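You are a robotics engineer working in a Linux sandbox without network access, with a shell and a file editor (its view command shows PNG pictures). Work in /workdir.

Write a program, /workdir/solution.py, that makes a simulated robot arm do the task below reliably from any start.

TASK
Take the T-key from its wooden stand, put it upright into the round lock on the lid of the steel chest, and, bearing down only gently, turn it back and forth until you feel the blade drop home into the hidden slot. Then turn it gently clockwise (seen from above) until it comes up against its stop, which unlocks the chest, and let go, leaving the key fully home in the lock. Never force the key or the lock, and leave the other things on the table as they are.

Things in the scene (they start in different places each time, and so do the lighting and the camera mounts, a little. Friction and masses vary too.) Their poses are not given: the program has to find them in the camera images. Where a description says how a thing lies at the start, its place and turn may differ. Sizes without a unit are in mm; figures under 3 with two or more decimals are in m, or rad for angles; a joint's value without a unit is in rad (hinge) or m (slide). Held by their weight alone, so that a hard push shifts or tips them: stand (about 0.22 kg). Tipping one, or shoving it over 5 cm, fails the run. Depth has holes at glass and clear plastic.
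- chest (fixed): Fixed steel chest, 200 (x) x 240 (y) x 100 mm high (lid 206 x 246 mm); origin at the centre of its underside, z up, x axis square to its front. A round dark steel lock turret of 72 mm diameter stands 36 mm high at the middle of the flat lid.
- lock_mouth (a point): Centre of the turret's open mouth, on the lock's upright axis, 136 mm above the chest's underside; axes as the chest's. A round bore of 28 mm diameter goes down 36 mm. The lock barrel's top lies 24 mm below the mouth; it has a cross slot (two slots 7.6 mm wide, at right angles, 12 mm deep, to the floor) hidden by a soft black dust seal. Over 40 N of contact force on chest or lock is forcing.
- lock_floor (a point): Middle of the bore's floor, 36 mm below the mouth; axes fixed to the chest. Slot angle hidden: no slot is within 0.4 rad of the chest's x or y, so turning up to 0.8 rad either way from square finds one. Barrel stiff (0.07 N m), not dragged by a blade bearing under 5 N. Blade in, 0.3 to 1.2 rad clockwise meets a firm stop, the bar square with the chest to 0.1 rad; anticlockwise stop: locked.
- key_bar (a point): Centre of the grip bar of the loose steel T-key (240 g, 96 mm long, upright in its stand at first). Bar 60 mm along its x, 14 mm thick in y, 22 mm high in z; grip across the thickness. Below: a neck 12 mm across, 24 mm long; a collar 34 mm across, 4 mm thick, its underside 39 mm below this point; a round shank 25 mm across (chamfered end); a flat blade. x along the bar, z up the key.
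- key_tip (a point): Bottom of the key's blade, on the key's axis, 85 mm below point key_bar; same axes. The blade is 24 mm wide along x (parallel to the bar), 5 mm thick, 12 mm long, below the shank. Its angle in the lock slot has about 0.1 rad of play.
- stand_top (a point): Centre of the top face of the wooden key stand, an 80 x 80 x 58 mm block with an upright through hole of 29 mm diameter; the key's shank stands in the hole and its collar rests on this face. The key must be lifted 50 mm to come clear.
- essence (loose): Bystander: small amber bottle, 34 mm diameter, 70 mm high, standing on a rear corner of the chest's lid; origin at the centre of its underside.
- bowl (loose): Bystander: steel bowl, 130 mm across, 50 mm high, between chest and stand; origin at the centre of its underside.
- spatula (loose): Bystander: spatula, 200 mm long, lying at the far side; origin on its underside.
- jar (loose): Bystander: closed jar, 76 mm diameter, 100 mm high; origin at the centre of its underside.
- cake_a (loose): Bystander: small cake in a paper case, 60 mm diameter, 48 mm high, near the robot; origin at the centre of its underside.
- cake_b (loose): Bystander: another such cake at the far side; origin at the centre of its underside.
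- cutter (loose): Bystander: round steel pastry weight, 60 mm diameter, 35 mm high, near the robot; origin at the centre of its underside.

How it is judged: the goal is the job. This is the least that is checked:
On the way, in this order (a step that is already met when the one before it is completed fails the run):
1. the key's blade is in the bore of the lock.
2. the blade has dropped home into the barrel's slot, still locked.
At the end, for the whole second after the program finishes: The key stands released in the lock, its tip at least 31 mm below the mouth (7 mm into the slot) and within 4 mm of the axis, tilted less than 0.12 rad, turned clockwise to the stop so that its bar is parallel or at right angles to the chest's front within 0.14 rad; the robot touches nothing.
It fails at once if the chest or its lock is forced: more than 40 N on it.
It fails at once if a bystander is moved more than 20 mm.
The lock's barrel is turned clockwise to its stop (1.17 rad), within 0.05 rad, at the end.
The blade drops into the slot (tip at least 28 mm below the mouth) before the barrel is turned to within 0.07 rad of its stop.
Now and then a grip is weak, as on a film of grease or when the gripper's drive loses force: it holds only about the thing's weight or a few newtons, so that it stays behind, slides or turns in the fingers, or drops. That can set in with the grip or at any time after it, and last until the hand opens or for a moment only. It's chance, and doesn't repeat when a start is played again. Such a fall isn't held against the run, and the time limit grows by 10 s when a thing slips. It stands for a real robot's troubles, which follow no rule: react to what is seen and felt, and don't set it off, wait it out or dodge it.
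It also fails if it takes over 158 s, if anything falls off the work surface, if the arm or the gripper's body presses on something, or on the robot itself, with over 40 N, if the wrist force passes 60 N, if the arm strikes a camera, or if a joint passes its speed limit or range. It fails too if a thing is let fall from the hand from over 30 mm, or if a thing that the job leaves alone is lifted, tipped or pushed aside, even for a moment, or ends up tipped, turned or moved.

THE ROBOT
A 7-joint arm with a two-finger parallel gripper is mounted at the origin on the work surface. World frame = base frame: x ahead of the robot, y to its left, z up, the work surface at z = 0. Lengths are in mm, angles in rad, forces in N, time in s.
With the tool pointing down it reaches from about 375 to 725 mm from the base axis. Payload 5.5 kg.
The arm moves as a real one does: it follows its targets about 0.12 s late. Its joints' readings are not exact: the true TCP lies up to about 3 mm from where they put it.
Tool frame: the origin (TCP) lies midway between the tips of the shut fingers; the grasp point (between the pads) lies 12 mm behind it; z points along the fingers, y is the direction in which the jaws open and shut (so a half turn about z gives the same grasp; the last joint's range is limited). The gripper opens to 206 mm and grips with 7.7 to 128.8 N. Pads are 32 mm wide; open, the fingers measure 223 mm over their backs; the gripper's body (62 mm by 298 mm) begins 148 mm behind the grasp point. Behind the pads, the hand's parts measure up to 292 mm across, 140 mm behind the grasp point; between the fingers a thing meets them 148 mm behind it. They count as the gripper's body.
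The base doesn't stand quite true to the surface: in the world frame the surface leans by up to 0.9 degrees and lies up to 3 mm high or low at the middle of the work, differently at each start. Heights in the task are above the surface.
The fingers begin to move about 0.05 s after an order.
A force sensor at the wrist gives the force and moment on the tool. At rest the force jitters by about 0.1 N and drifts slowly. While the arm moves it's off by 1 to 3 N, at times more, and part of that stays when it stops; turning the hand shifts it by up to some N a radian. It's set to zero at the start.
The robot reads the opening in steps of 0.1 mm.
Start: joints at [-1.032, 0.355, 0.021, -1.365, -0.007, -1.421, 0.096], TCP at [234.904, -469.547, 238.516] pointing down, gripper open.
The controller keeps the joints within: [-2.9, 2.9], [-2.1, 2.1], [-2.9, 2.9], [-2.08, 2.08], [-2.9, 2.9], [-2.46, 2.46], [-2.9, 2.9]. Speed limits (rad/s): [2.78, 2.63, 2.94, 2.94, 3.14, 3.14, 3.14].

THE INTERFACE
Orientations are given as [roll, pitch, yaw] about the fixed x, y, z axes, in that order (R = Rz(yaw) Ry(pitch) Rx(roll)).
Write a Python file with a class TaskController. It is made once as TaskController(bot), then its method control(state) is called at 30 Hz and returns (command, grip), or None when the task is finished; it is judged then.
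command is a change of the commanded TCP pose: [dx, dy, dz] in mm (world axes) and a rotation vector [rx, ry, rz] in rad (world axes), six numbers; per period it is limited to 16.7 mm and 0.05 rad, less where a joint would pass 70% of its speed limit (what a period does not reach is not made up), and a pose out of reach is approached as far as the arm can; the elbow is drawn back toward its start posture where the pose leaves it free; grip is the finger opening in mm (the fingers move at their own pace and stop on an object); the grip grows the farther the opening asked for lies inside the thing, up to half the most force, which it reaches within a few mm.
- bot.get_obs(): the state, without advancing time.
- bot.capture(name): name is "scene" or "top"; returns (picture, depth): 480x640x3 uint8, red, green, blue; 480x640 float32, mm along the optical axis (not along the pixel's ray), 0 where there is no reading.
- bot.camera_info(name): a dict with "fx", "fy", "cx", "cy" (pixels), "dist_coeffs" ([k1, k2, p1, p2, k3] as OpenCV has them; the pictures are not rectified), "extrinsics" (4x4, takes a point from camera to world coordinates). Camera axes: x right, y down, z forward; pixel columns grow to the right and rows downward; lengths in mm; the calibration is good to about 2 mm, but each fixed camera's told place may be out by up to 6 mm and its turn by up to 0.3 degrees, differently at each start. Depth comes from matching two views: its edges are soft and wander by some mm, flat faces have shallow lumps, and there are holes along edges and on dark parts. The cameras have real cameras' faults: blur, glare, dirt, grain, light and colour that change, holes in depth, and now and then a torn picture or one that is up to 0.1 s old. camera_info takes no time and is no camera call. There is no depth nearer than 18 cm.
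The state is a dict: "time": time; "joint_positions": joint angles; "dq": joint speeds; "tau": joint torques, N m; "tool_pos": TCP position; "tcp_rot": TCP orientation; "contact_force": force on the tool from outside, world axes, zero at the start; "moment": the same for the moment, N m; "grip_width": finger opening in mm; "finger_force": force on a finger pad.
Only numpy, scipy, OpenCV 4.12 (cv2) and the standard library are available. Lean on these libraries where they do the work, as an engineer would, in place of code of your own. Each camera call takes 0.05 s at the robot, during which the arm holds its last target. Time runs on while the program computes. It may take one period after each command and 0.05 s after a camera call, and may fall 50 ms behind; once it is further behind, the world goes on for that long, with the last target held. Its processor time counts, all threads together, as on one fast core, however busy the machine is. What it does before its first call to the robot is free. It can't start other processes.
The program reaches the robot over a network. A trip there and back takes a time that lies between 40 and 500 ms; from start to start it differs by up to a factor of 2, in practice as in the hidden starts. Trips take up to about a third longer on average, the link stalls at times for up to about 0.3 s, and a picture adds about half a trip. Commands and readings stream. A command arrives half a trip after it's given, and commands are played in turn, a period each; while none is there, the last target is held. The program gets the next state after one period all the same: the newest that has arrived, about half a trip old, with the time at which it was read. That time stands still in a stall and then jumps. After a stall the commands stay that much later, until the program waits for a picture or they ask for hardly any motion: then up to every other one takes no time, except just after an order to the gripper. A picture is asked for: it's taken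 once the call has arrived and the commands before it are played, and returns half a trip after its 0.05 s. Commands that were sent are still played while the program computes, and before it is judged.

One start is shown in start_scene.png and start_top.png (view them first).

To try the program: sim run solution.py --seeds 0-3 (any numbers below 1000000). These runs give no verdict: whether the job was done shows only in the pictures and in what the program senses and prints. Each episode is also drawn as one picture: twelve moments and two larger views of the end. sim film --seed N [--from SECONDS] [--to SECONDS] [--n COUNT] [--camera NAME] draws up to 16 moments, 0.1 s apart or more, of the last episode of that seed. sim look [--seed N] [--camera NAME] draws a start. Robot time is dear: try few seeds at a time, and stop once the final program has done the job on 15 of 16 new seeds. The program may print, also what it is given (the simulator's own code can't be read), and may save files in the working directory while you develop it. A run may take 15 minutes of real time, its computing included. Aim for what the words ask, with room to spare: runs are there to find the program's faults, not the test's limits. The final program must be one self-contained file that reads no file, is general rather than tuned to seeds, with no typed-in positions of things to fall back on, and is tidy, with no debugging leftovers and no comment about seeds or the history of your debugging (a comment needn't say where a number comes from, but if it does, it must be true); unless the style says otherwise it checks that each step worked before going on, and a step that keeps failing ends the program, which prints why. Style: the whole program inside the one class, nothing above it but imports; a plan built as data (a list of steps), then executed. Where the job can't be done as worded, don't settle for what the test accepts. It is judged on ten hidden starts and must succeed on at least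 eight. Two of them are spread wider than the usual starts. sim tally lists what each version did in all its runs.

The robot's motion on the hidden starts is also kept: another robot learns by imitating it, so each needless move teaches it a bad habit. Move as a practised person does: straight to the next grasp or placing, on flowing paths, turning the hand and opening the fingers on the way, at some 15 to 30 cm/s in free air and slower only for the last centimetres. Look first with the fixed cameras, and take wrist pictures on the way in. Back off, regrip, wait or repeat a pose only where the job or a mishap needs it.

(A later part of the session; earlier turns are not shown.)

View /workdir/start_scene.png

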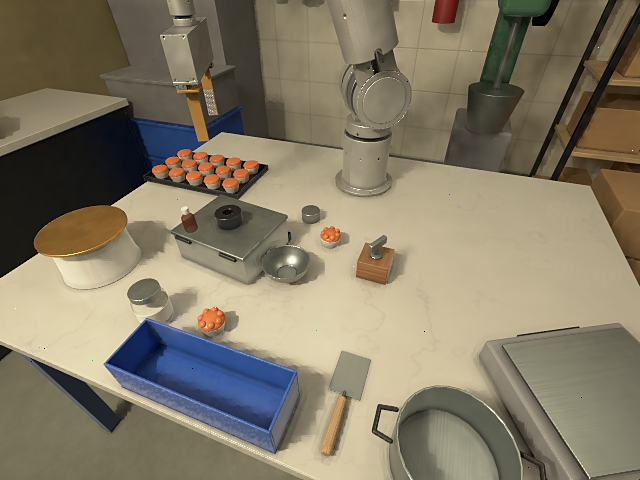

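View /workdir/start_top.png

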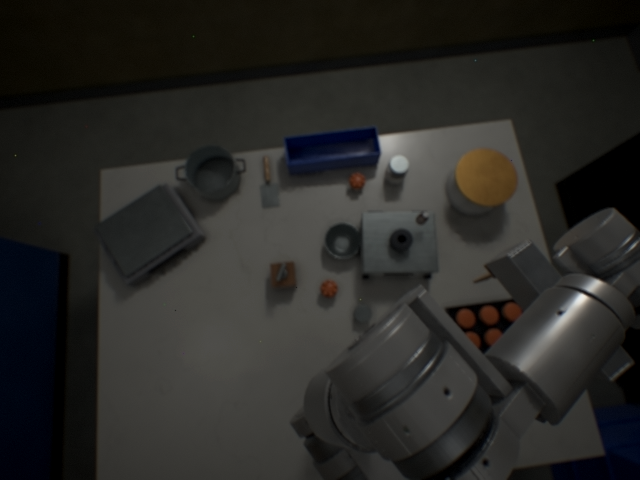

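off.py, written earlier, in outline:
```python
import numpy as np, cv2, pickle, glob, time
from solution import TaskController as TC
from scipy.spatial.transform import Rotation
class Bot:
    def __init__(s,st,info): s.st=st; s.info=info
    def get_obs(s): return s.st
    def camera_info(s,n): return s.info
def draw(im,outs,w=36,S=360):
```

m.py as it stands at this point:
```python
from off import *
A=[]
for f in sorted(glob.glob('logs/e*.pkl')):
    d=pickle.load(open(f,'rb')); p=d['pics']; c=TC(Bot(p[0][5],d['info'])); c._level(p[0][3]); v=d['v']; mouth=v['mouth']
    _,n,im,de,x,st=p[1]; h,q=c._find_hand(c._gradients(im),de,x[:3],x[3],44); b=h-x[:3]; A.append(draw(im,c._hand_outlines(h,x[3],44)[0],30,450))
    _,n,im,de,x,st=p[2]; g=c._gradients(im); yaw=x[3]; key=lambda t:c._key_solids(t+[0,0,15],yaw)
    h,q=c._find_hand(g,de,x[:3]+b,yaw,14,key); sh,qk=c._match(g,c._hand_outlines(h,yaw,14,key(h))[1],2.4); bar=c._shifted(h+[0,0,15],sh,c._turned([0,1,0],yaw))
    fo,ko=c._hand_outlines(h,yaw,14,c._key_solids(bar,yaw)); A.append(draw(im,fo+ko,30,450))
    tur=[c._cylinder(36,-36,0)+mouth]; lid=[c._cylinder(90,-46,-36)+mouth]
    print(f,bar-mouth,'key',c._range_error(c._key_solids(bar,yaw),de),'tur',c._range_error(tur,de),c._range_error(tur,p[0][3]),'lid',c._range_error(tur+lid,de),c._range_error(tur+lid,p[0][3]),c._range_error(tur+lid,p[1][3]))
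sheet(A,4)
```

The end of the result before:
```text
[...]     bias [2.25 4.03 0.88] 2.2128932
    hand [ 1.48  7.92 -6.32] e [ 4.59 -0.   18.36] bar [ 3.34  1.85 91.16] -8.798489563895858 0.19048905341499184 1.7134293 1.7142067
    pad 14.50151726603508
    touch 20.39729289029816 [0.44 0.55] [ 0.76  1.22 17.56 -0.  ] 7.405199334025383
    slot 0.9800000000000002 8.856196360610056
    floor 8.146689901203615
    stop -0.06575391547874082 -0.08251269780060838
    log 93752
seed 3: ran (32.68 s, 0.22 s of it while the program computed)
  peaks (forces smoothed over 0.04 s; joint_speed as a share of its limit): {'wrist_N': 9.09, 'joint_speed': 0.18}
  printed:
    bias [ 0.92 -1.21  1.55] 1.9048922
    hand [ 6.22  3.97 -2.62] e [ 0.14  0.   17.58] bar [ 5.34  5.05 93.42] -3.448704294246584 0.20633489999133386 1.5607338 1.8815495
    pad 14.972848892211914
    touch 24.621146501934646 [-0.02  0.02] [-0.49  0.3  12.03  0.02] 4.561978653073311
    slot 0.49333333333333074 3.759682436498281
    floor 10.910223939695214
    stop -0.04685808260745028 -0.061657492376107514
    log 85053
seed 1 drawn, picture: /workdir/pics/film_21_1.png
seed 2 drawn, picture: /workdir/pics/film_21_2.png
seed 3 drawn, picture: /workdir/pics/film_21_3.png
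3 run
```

```bash
cd /workdir; python3 plot.py logs/e85053.pkl 12.5 60 v.png; python3 plot.py logs/e86559.pkl 10.3 60 v1.png;  python3 plot.py logs/e93752.pkl 12.6 60 v2.png
```

View /workdir/v.png

View /workdir/v1.png

View /workdir/v2.png

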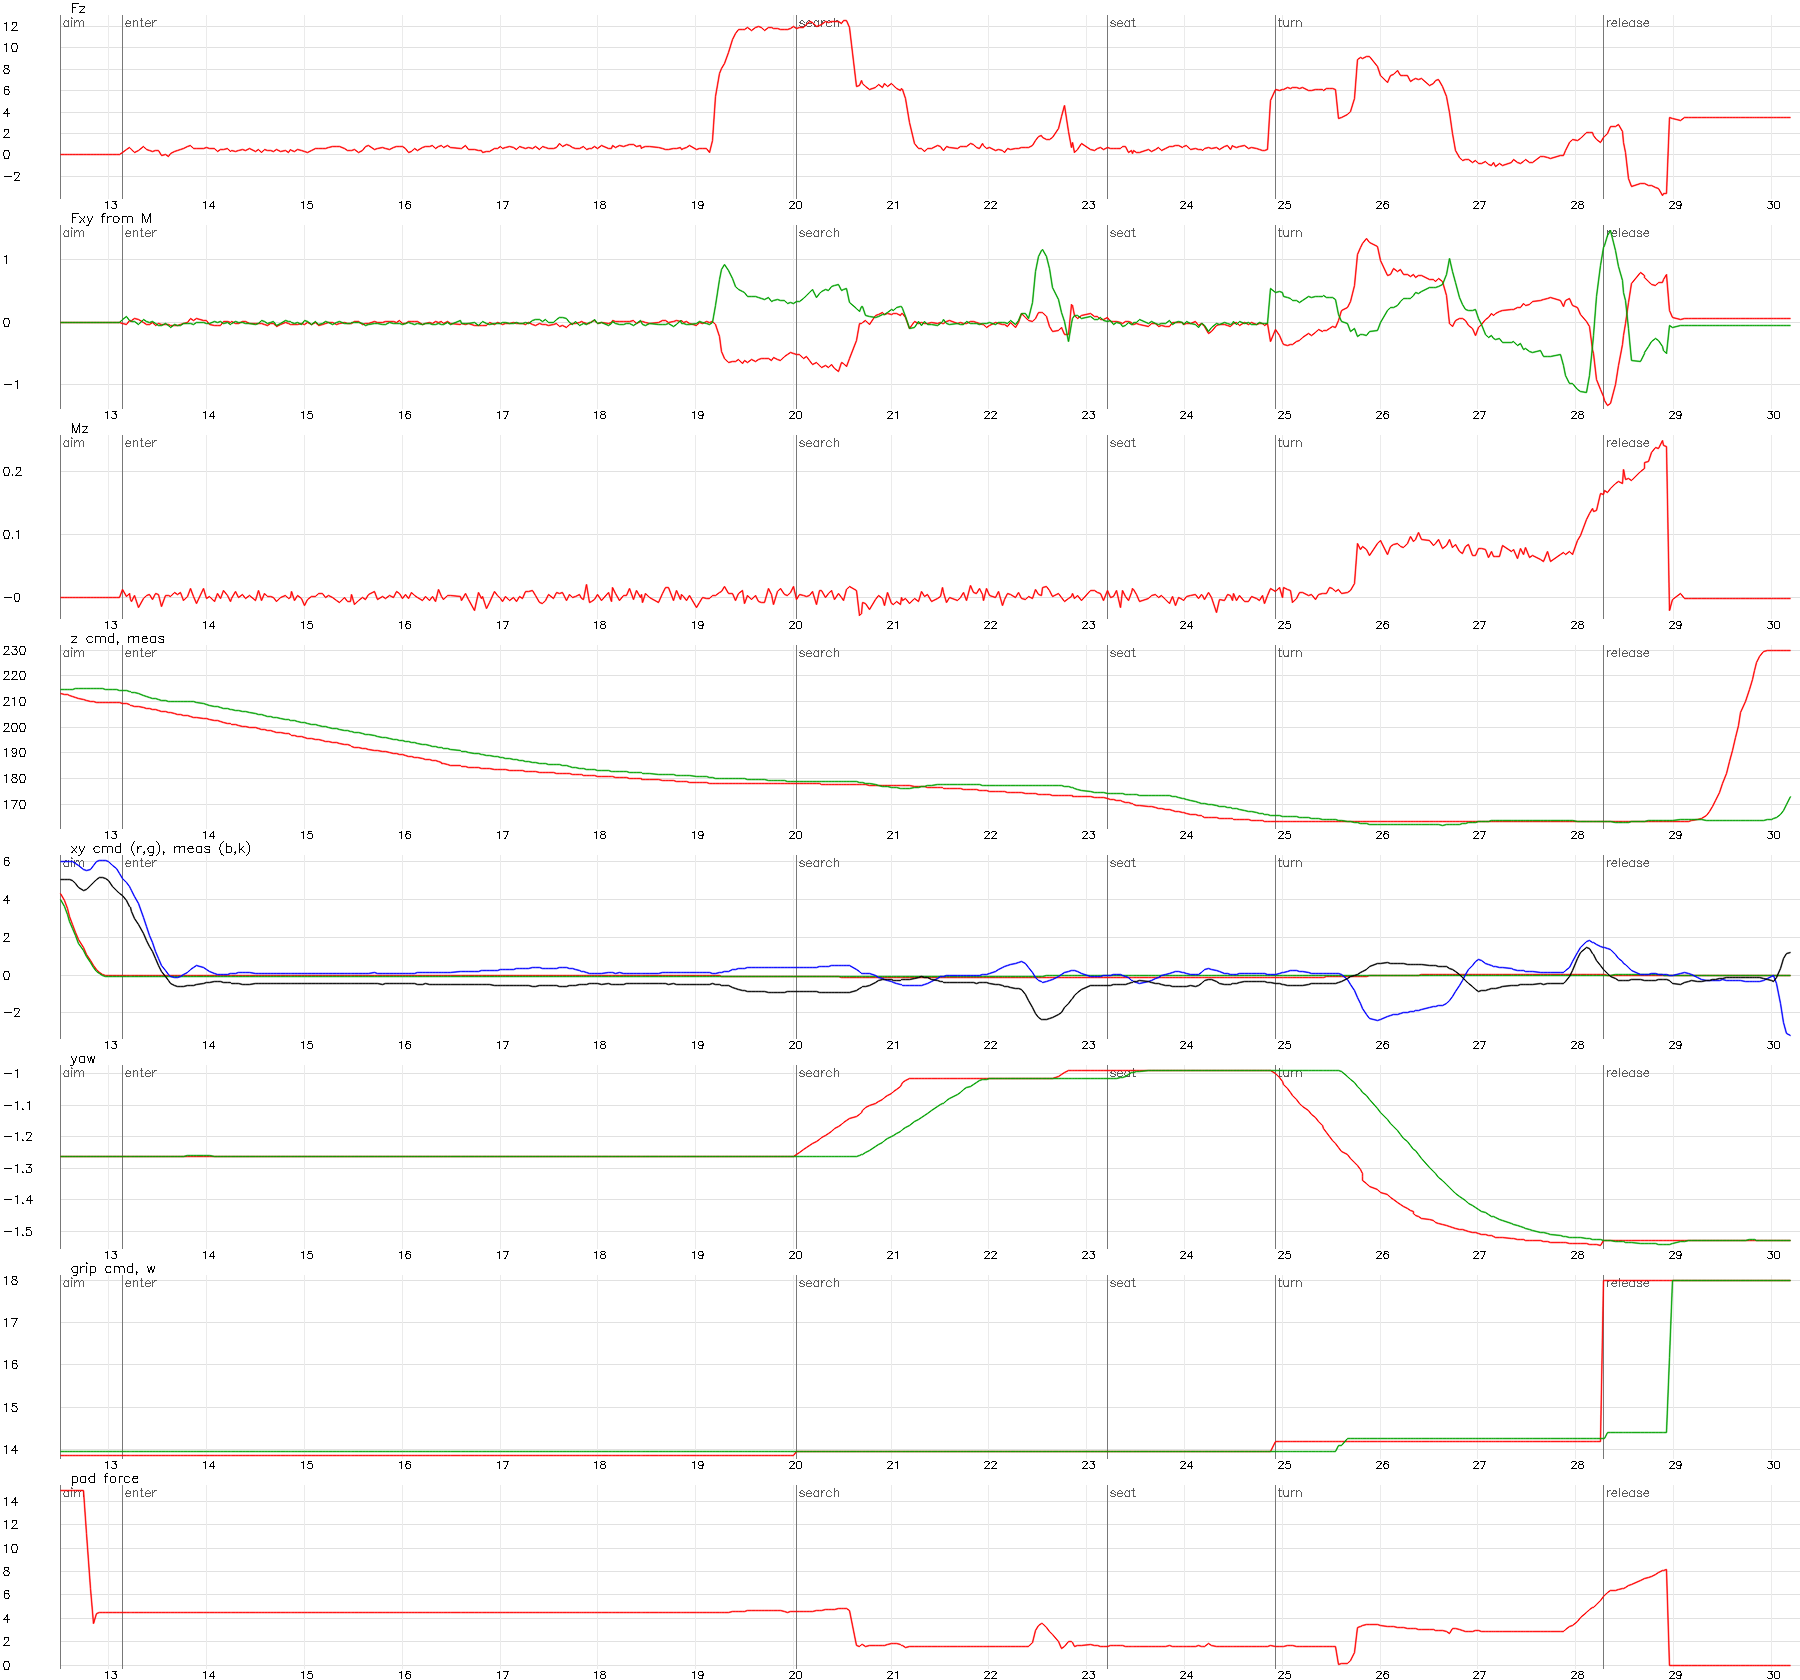

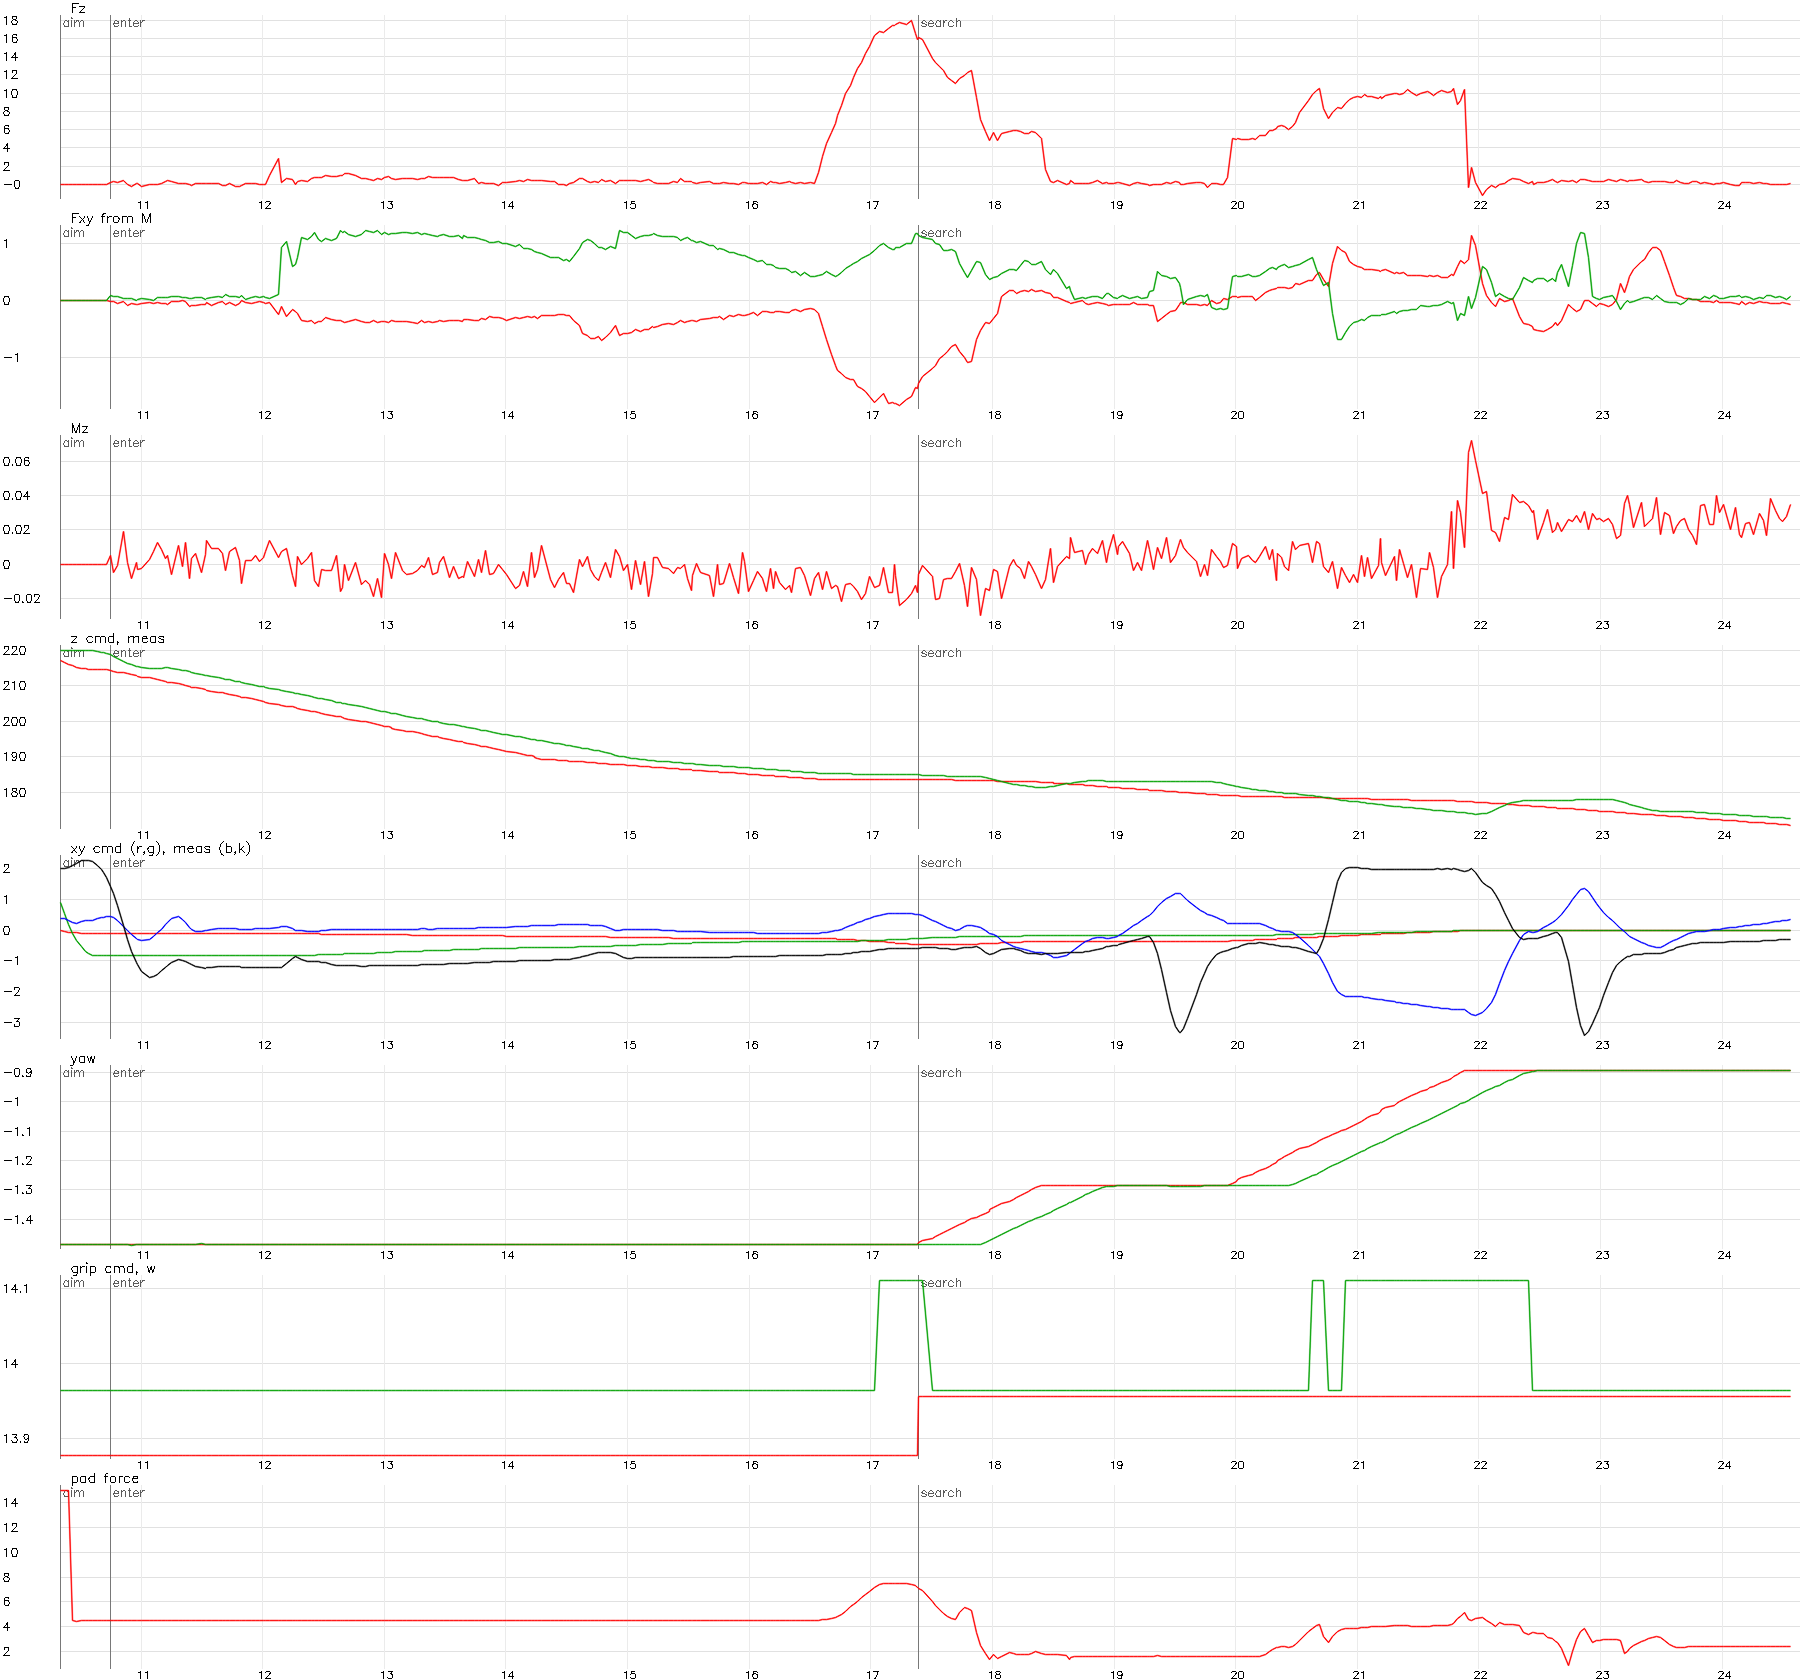

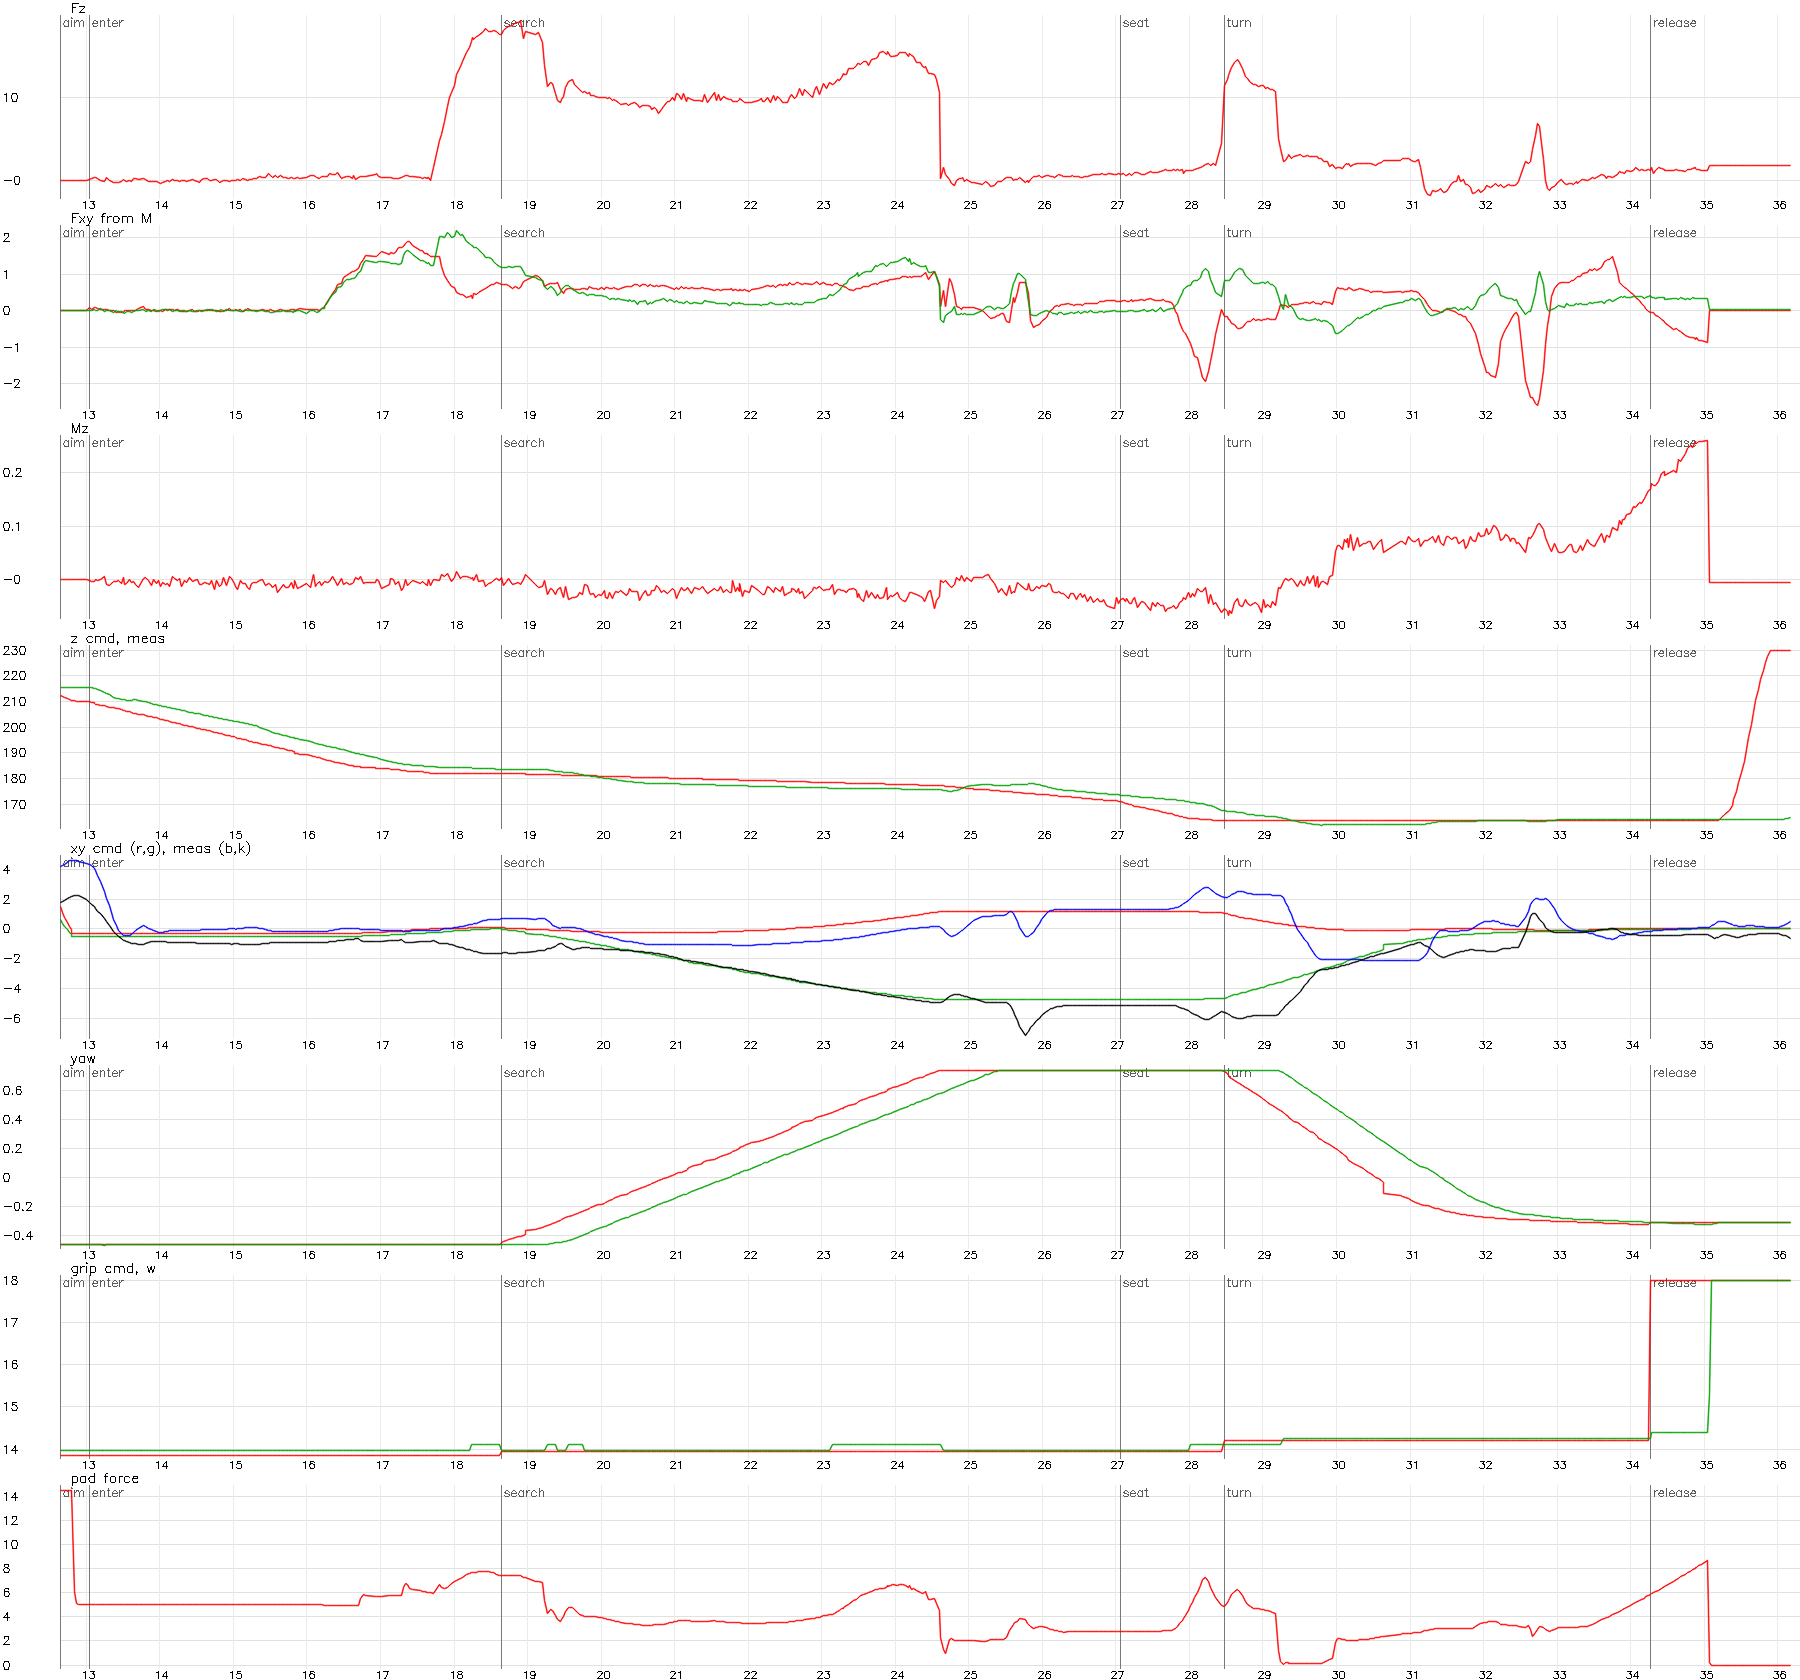

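```bash
cd /workdir; sim tally | tail -5; cat > m.py <<'E'
from off import *
from scipy.optimize import minimize
D=[]
for f in sorted(glob.glob('logs/e*.pkl')+glob.glob('old2/e*.pkl')):
    d=pickle.load(open(f,'rb')); p=d['pics']; c=TC(Bot(p[0][5],d['info'])); c._level(p[0][3]); c.target=p[1][4]
    print(f,d['log'][0][4]['tool_pos'],p[0][5]['tool_pos'],p[0][5]['time'])
    for k in (1,2):
        _,n,im,de,x,st=p[k]; c.state=st; c.target=x; print('   ',st['time'],(c._pose()-x)[:3],[((l[5]-x)[:3],round(l[4]['time'],2)) for l in d['log'] if st['time']-1.2<l[4]['time']<st['time']+.2][::6][-3:])
        g=c._gradients(im); w=44 if k==1 else 14
        key=(lambda t,c=c,x=x:c._key_solids(t+[0,0,16],x[3])) if k==2 else (lambda t:())
        h,q=c._find_hand(g,de,x[:3]+(d['v'].get('bias',[2,3,0]) if k==2 else 0),x[3],w,key); D.append((c,g,de,h,x[3],w,key))
def setp(P):
    def fs(self,tcp,yaw,opening):
        finger=np.array([[x*(P[0]+P[4]*z/50),opening/2+(P[2]+P[3]*z/50 if back else P[1]),z] for x in (-1,1) for back in (0,1) for z in (0,70)])
        pair=[self._turned(finger*[1,s,1],yaw)+tcp for s in (-1,1)]; return sorted(pair,key=lambda s:np.linalg.norm(s.mean(0)-self.eye))
    TC._finger_solids=fs
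def sc(P):
    setp(P); return -np.mean([c._match(g,c._hand_outlines(h,y,w,key(h))[0],.6)[1] for c,g,de,h,y,w,key in D])
P=np.array([16,1.2,5.5,2.5,0.])
for it in range(3):
  for j in range(5):
    vs=P[j]+np.arange(-1.5,1.6,.5); s=[sc(np.r_[P[:j],v,P[j+1:]]) for v in vs]; P[j]=vs[np.argmin(s)]
    if it==2: print(j,vs,-np.array(s))
print(P)
E
OMP_NUM_THREADS=1 python3 m.py | sed 's/np.float..//g; s/array//g'
```

```text
version 2, probe.py: 8 runs, on seeds 2-9; peak wrist force 0 N, highest fall 0 mm, largest shift of a thing to be left alone 0 mm
version 3, exp1.py: 2 runs, on seeds 0-1; peak wrist force 36 N, highest fall 0 mm, largest shift of a thing to be left alone 8 mm
version 4, exp2.py: 3 runs, on seeds 1-3; peak wrist force 41 N, highest fall 0 mm, largest shift of a thing to be left alone 4 mm
version 5, dev.py: 6 runs, on seeds 1-3; peak wrist force 23 N, highest fall 233 mm, largest shift of a thing to be left alone 2 mm
The program as it stands hasn't run.
logs/e85053.pkl [ 234.76 -469.17  238.1 ] [ 234.75 -469.17  238.1 ] 0.575
    5.4833 [ 0.5  -0.81  0.6 ] [(([-22.1 , -51.21,  61.89]), 4.29), (([-12.5 , -23.93,  38.38]), 4.48), (([ 0.46, -0.76,  0.59]), 5.55)]
    12.025 [ 0.24 -0.24  0.33] [(([-0.26,  8.9 , 37.46]), 10.83), (([-0.27,  6.62, 14.15]), 11.05), (([ 0.23, -0.27,  0.33]), 12.17)]
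logs/e86559.pkl [ 234.74 -469.17  238.1 ] [ 234.73 -469.18  238.1 ] 0.3667
    4.2083 [ 0.03 -1.12  0.63] [(([-12.15, -10.31,  26.22]), 3.41), (([-2.84, -1.97,  3.54]), 3.62), (([ 0.  , -0.85,  0.49]), 4.4)]
    9.8333 [-0.5   0.38 -1.62] [(([-0.94, -5.11,  7.86]), 9.04), (([-0.13, -2.07,  1.14]), 9.25), (([-0.02, -0.26, -0.19]), 10.02)]
logs/e93752.pkl [ 234.75 -469.17  238.1 ] [ 234.75 -469.17  238.1 ] 0.5583
    5.4083 [ 0.41 -0.87  0.62] [(([-29.04, -48.11,  63.  ]), 4.21), (([-15.89, -20.66,  37.65]), 4.42), (([ 0.38, -0.8 ,  0.62]), 5.48)]
    12.075 [-0.14 -0.14 -0.99] [(([ 6.67, 11.26, 33.74]), 10.91), (([ 2.93,  8.47, 18.61]), 11.04), (([-0.07, -0.32, -0.33]), 12.21)]
old2/e85053.pkl [ 234.76 -469.17  238.1 ] [ 234.75 -469.17  238.1 ] 0.575
    5.5333 [ 0.22 -0.57  0.41] [(([ -8.13, -21.02,  65.1 ]), 4.33), (([-0.74,  1.1 , 43.96]), 4.51), (([ 0.19, -0.53,  0.4 ]), 5.59)]
    15.5333 [ 0.23 -0.22  0.42] [(([-0.29,  7.85, 40.65]), 14.34), (([-0.89,  5.9 , 11.2 ]), 14.57), (([ 0.21, -0.24,  0.42]), 15.64)]
old2/e86559.pkl [ 234.74 -469.17  238.1 ] [ 234.73 -469.18  238.1 ] 0.3667
    4.425 [ 0.11 -0.5   0.46] [(([-5.35, -1.17, 52.96]), 3.42), (([ 0.64,  2.19, 18.39]), 3.64), (([-1.68, -0.24,  1.76]), 3.83)]
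    13.7083 [ 0.02 -0.22 -0.13] [(([ 0.63, -7.28, 23.7 ]), 12.71), (([-1.12, -3.77,  2.97]), 12.94), (([-0.11, -0.9 ,  0.75]), 13.09)]
old2/e93752.pkl [ 234.75 -469.17  238.1 ] [ 234.74 -469.17  238.1 ] 0.5833
    5.5417 [ 0.09 -0.48  0.42] [(([ -9.9 , -13.2 ,  63.03]), 4.35), (([-0.98,  4.86, 37.19]), 4.54), (([ 0.08, -0.47,  0.42]), 5.58)]
    15.6667 [ 0.11 -0.27  0.09] [(([ 4.39,  9.26, 27.48]), 14.5), (([-0.37,  4.17,  6.11]), 14.7), (([ 0.12, -0.35,  0.3 ]), 15.81)]
0 [14.  14.5 15.  15.5 16.  16.5 17. ] [1.97 2.01 2.04 2.04 2.03 2.   1.96]
1 [0.2 0.7 1.2 1.7 2.2 2.7 3.2] [2.02 2.03 2.04 2.04 2.03 2.03 2.02]
2 [6.  6.5 7.  7.5 8.  8.5 9. ] [1.98 2.02 2.03 2.04 2.04 2.02 2.  ]
3 [2.  2.5 3.  3.5 4.  4.5 5. ] [2.03 2.04 2.04 2.04 2.04 2.03 2.02]
4 [-2.  -1.5 -1.  -0.5  0.   0.5  1. ] [2.02 2.03 2.04 2.04 2.04 2.02 2.01]
[15.5  1.2  7.5  3.5 -0.5]
```

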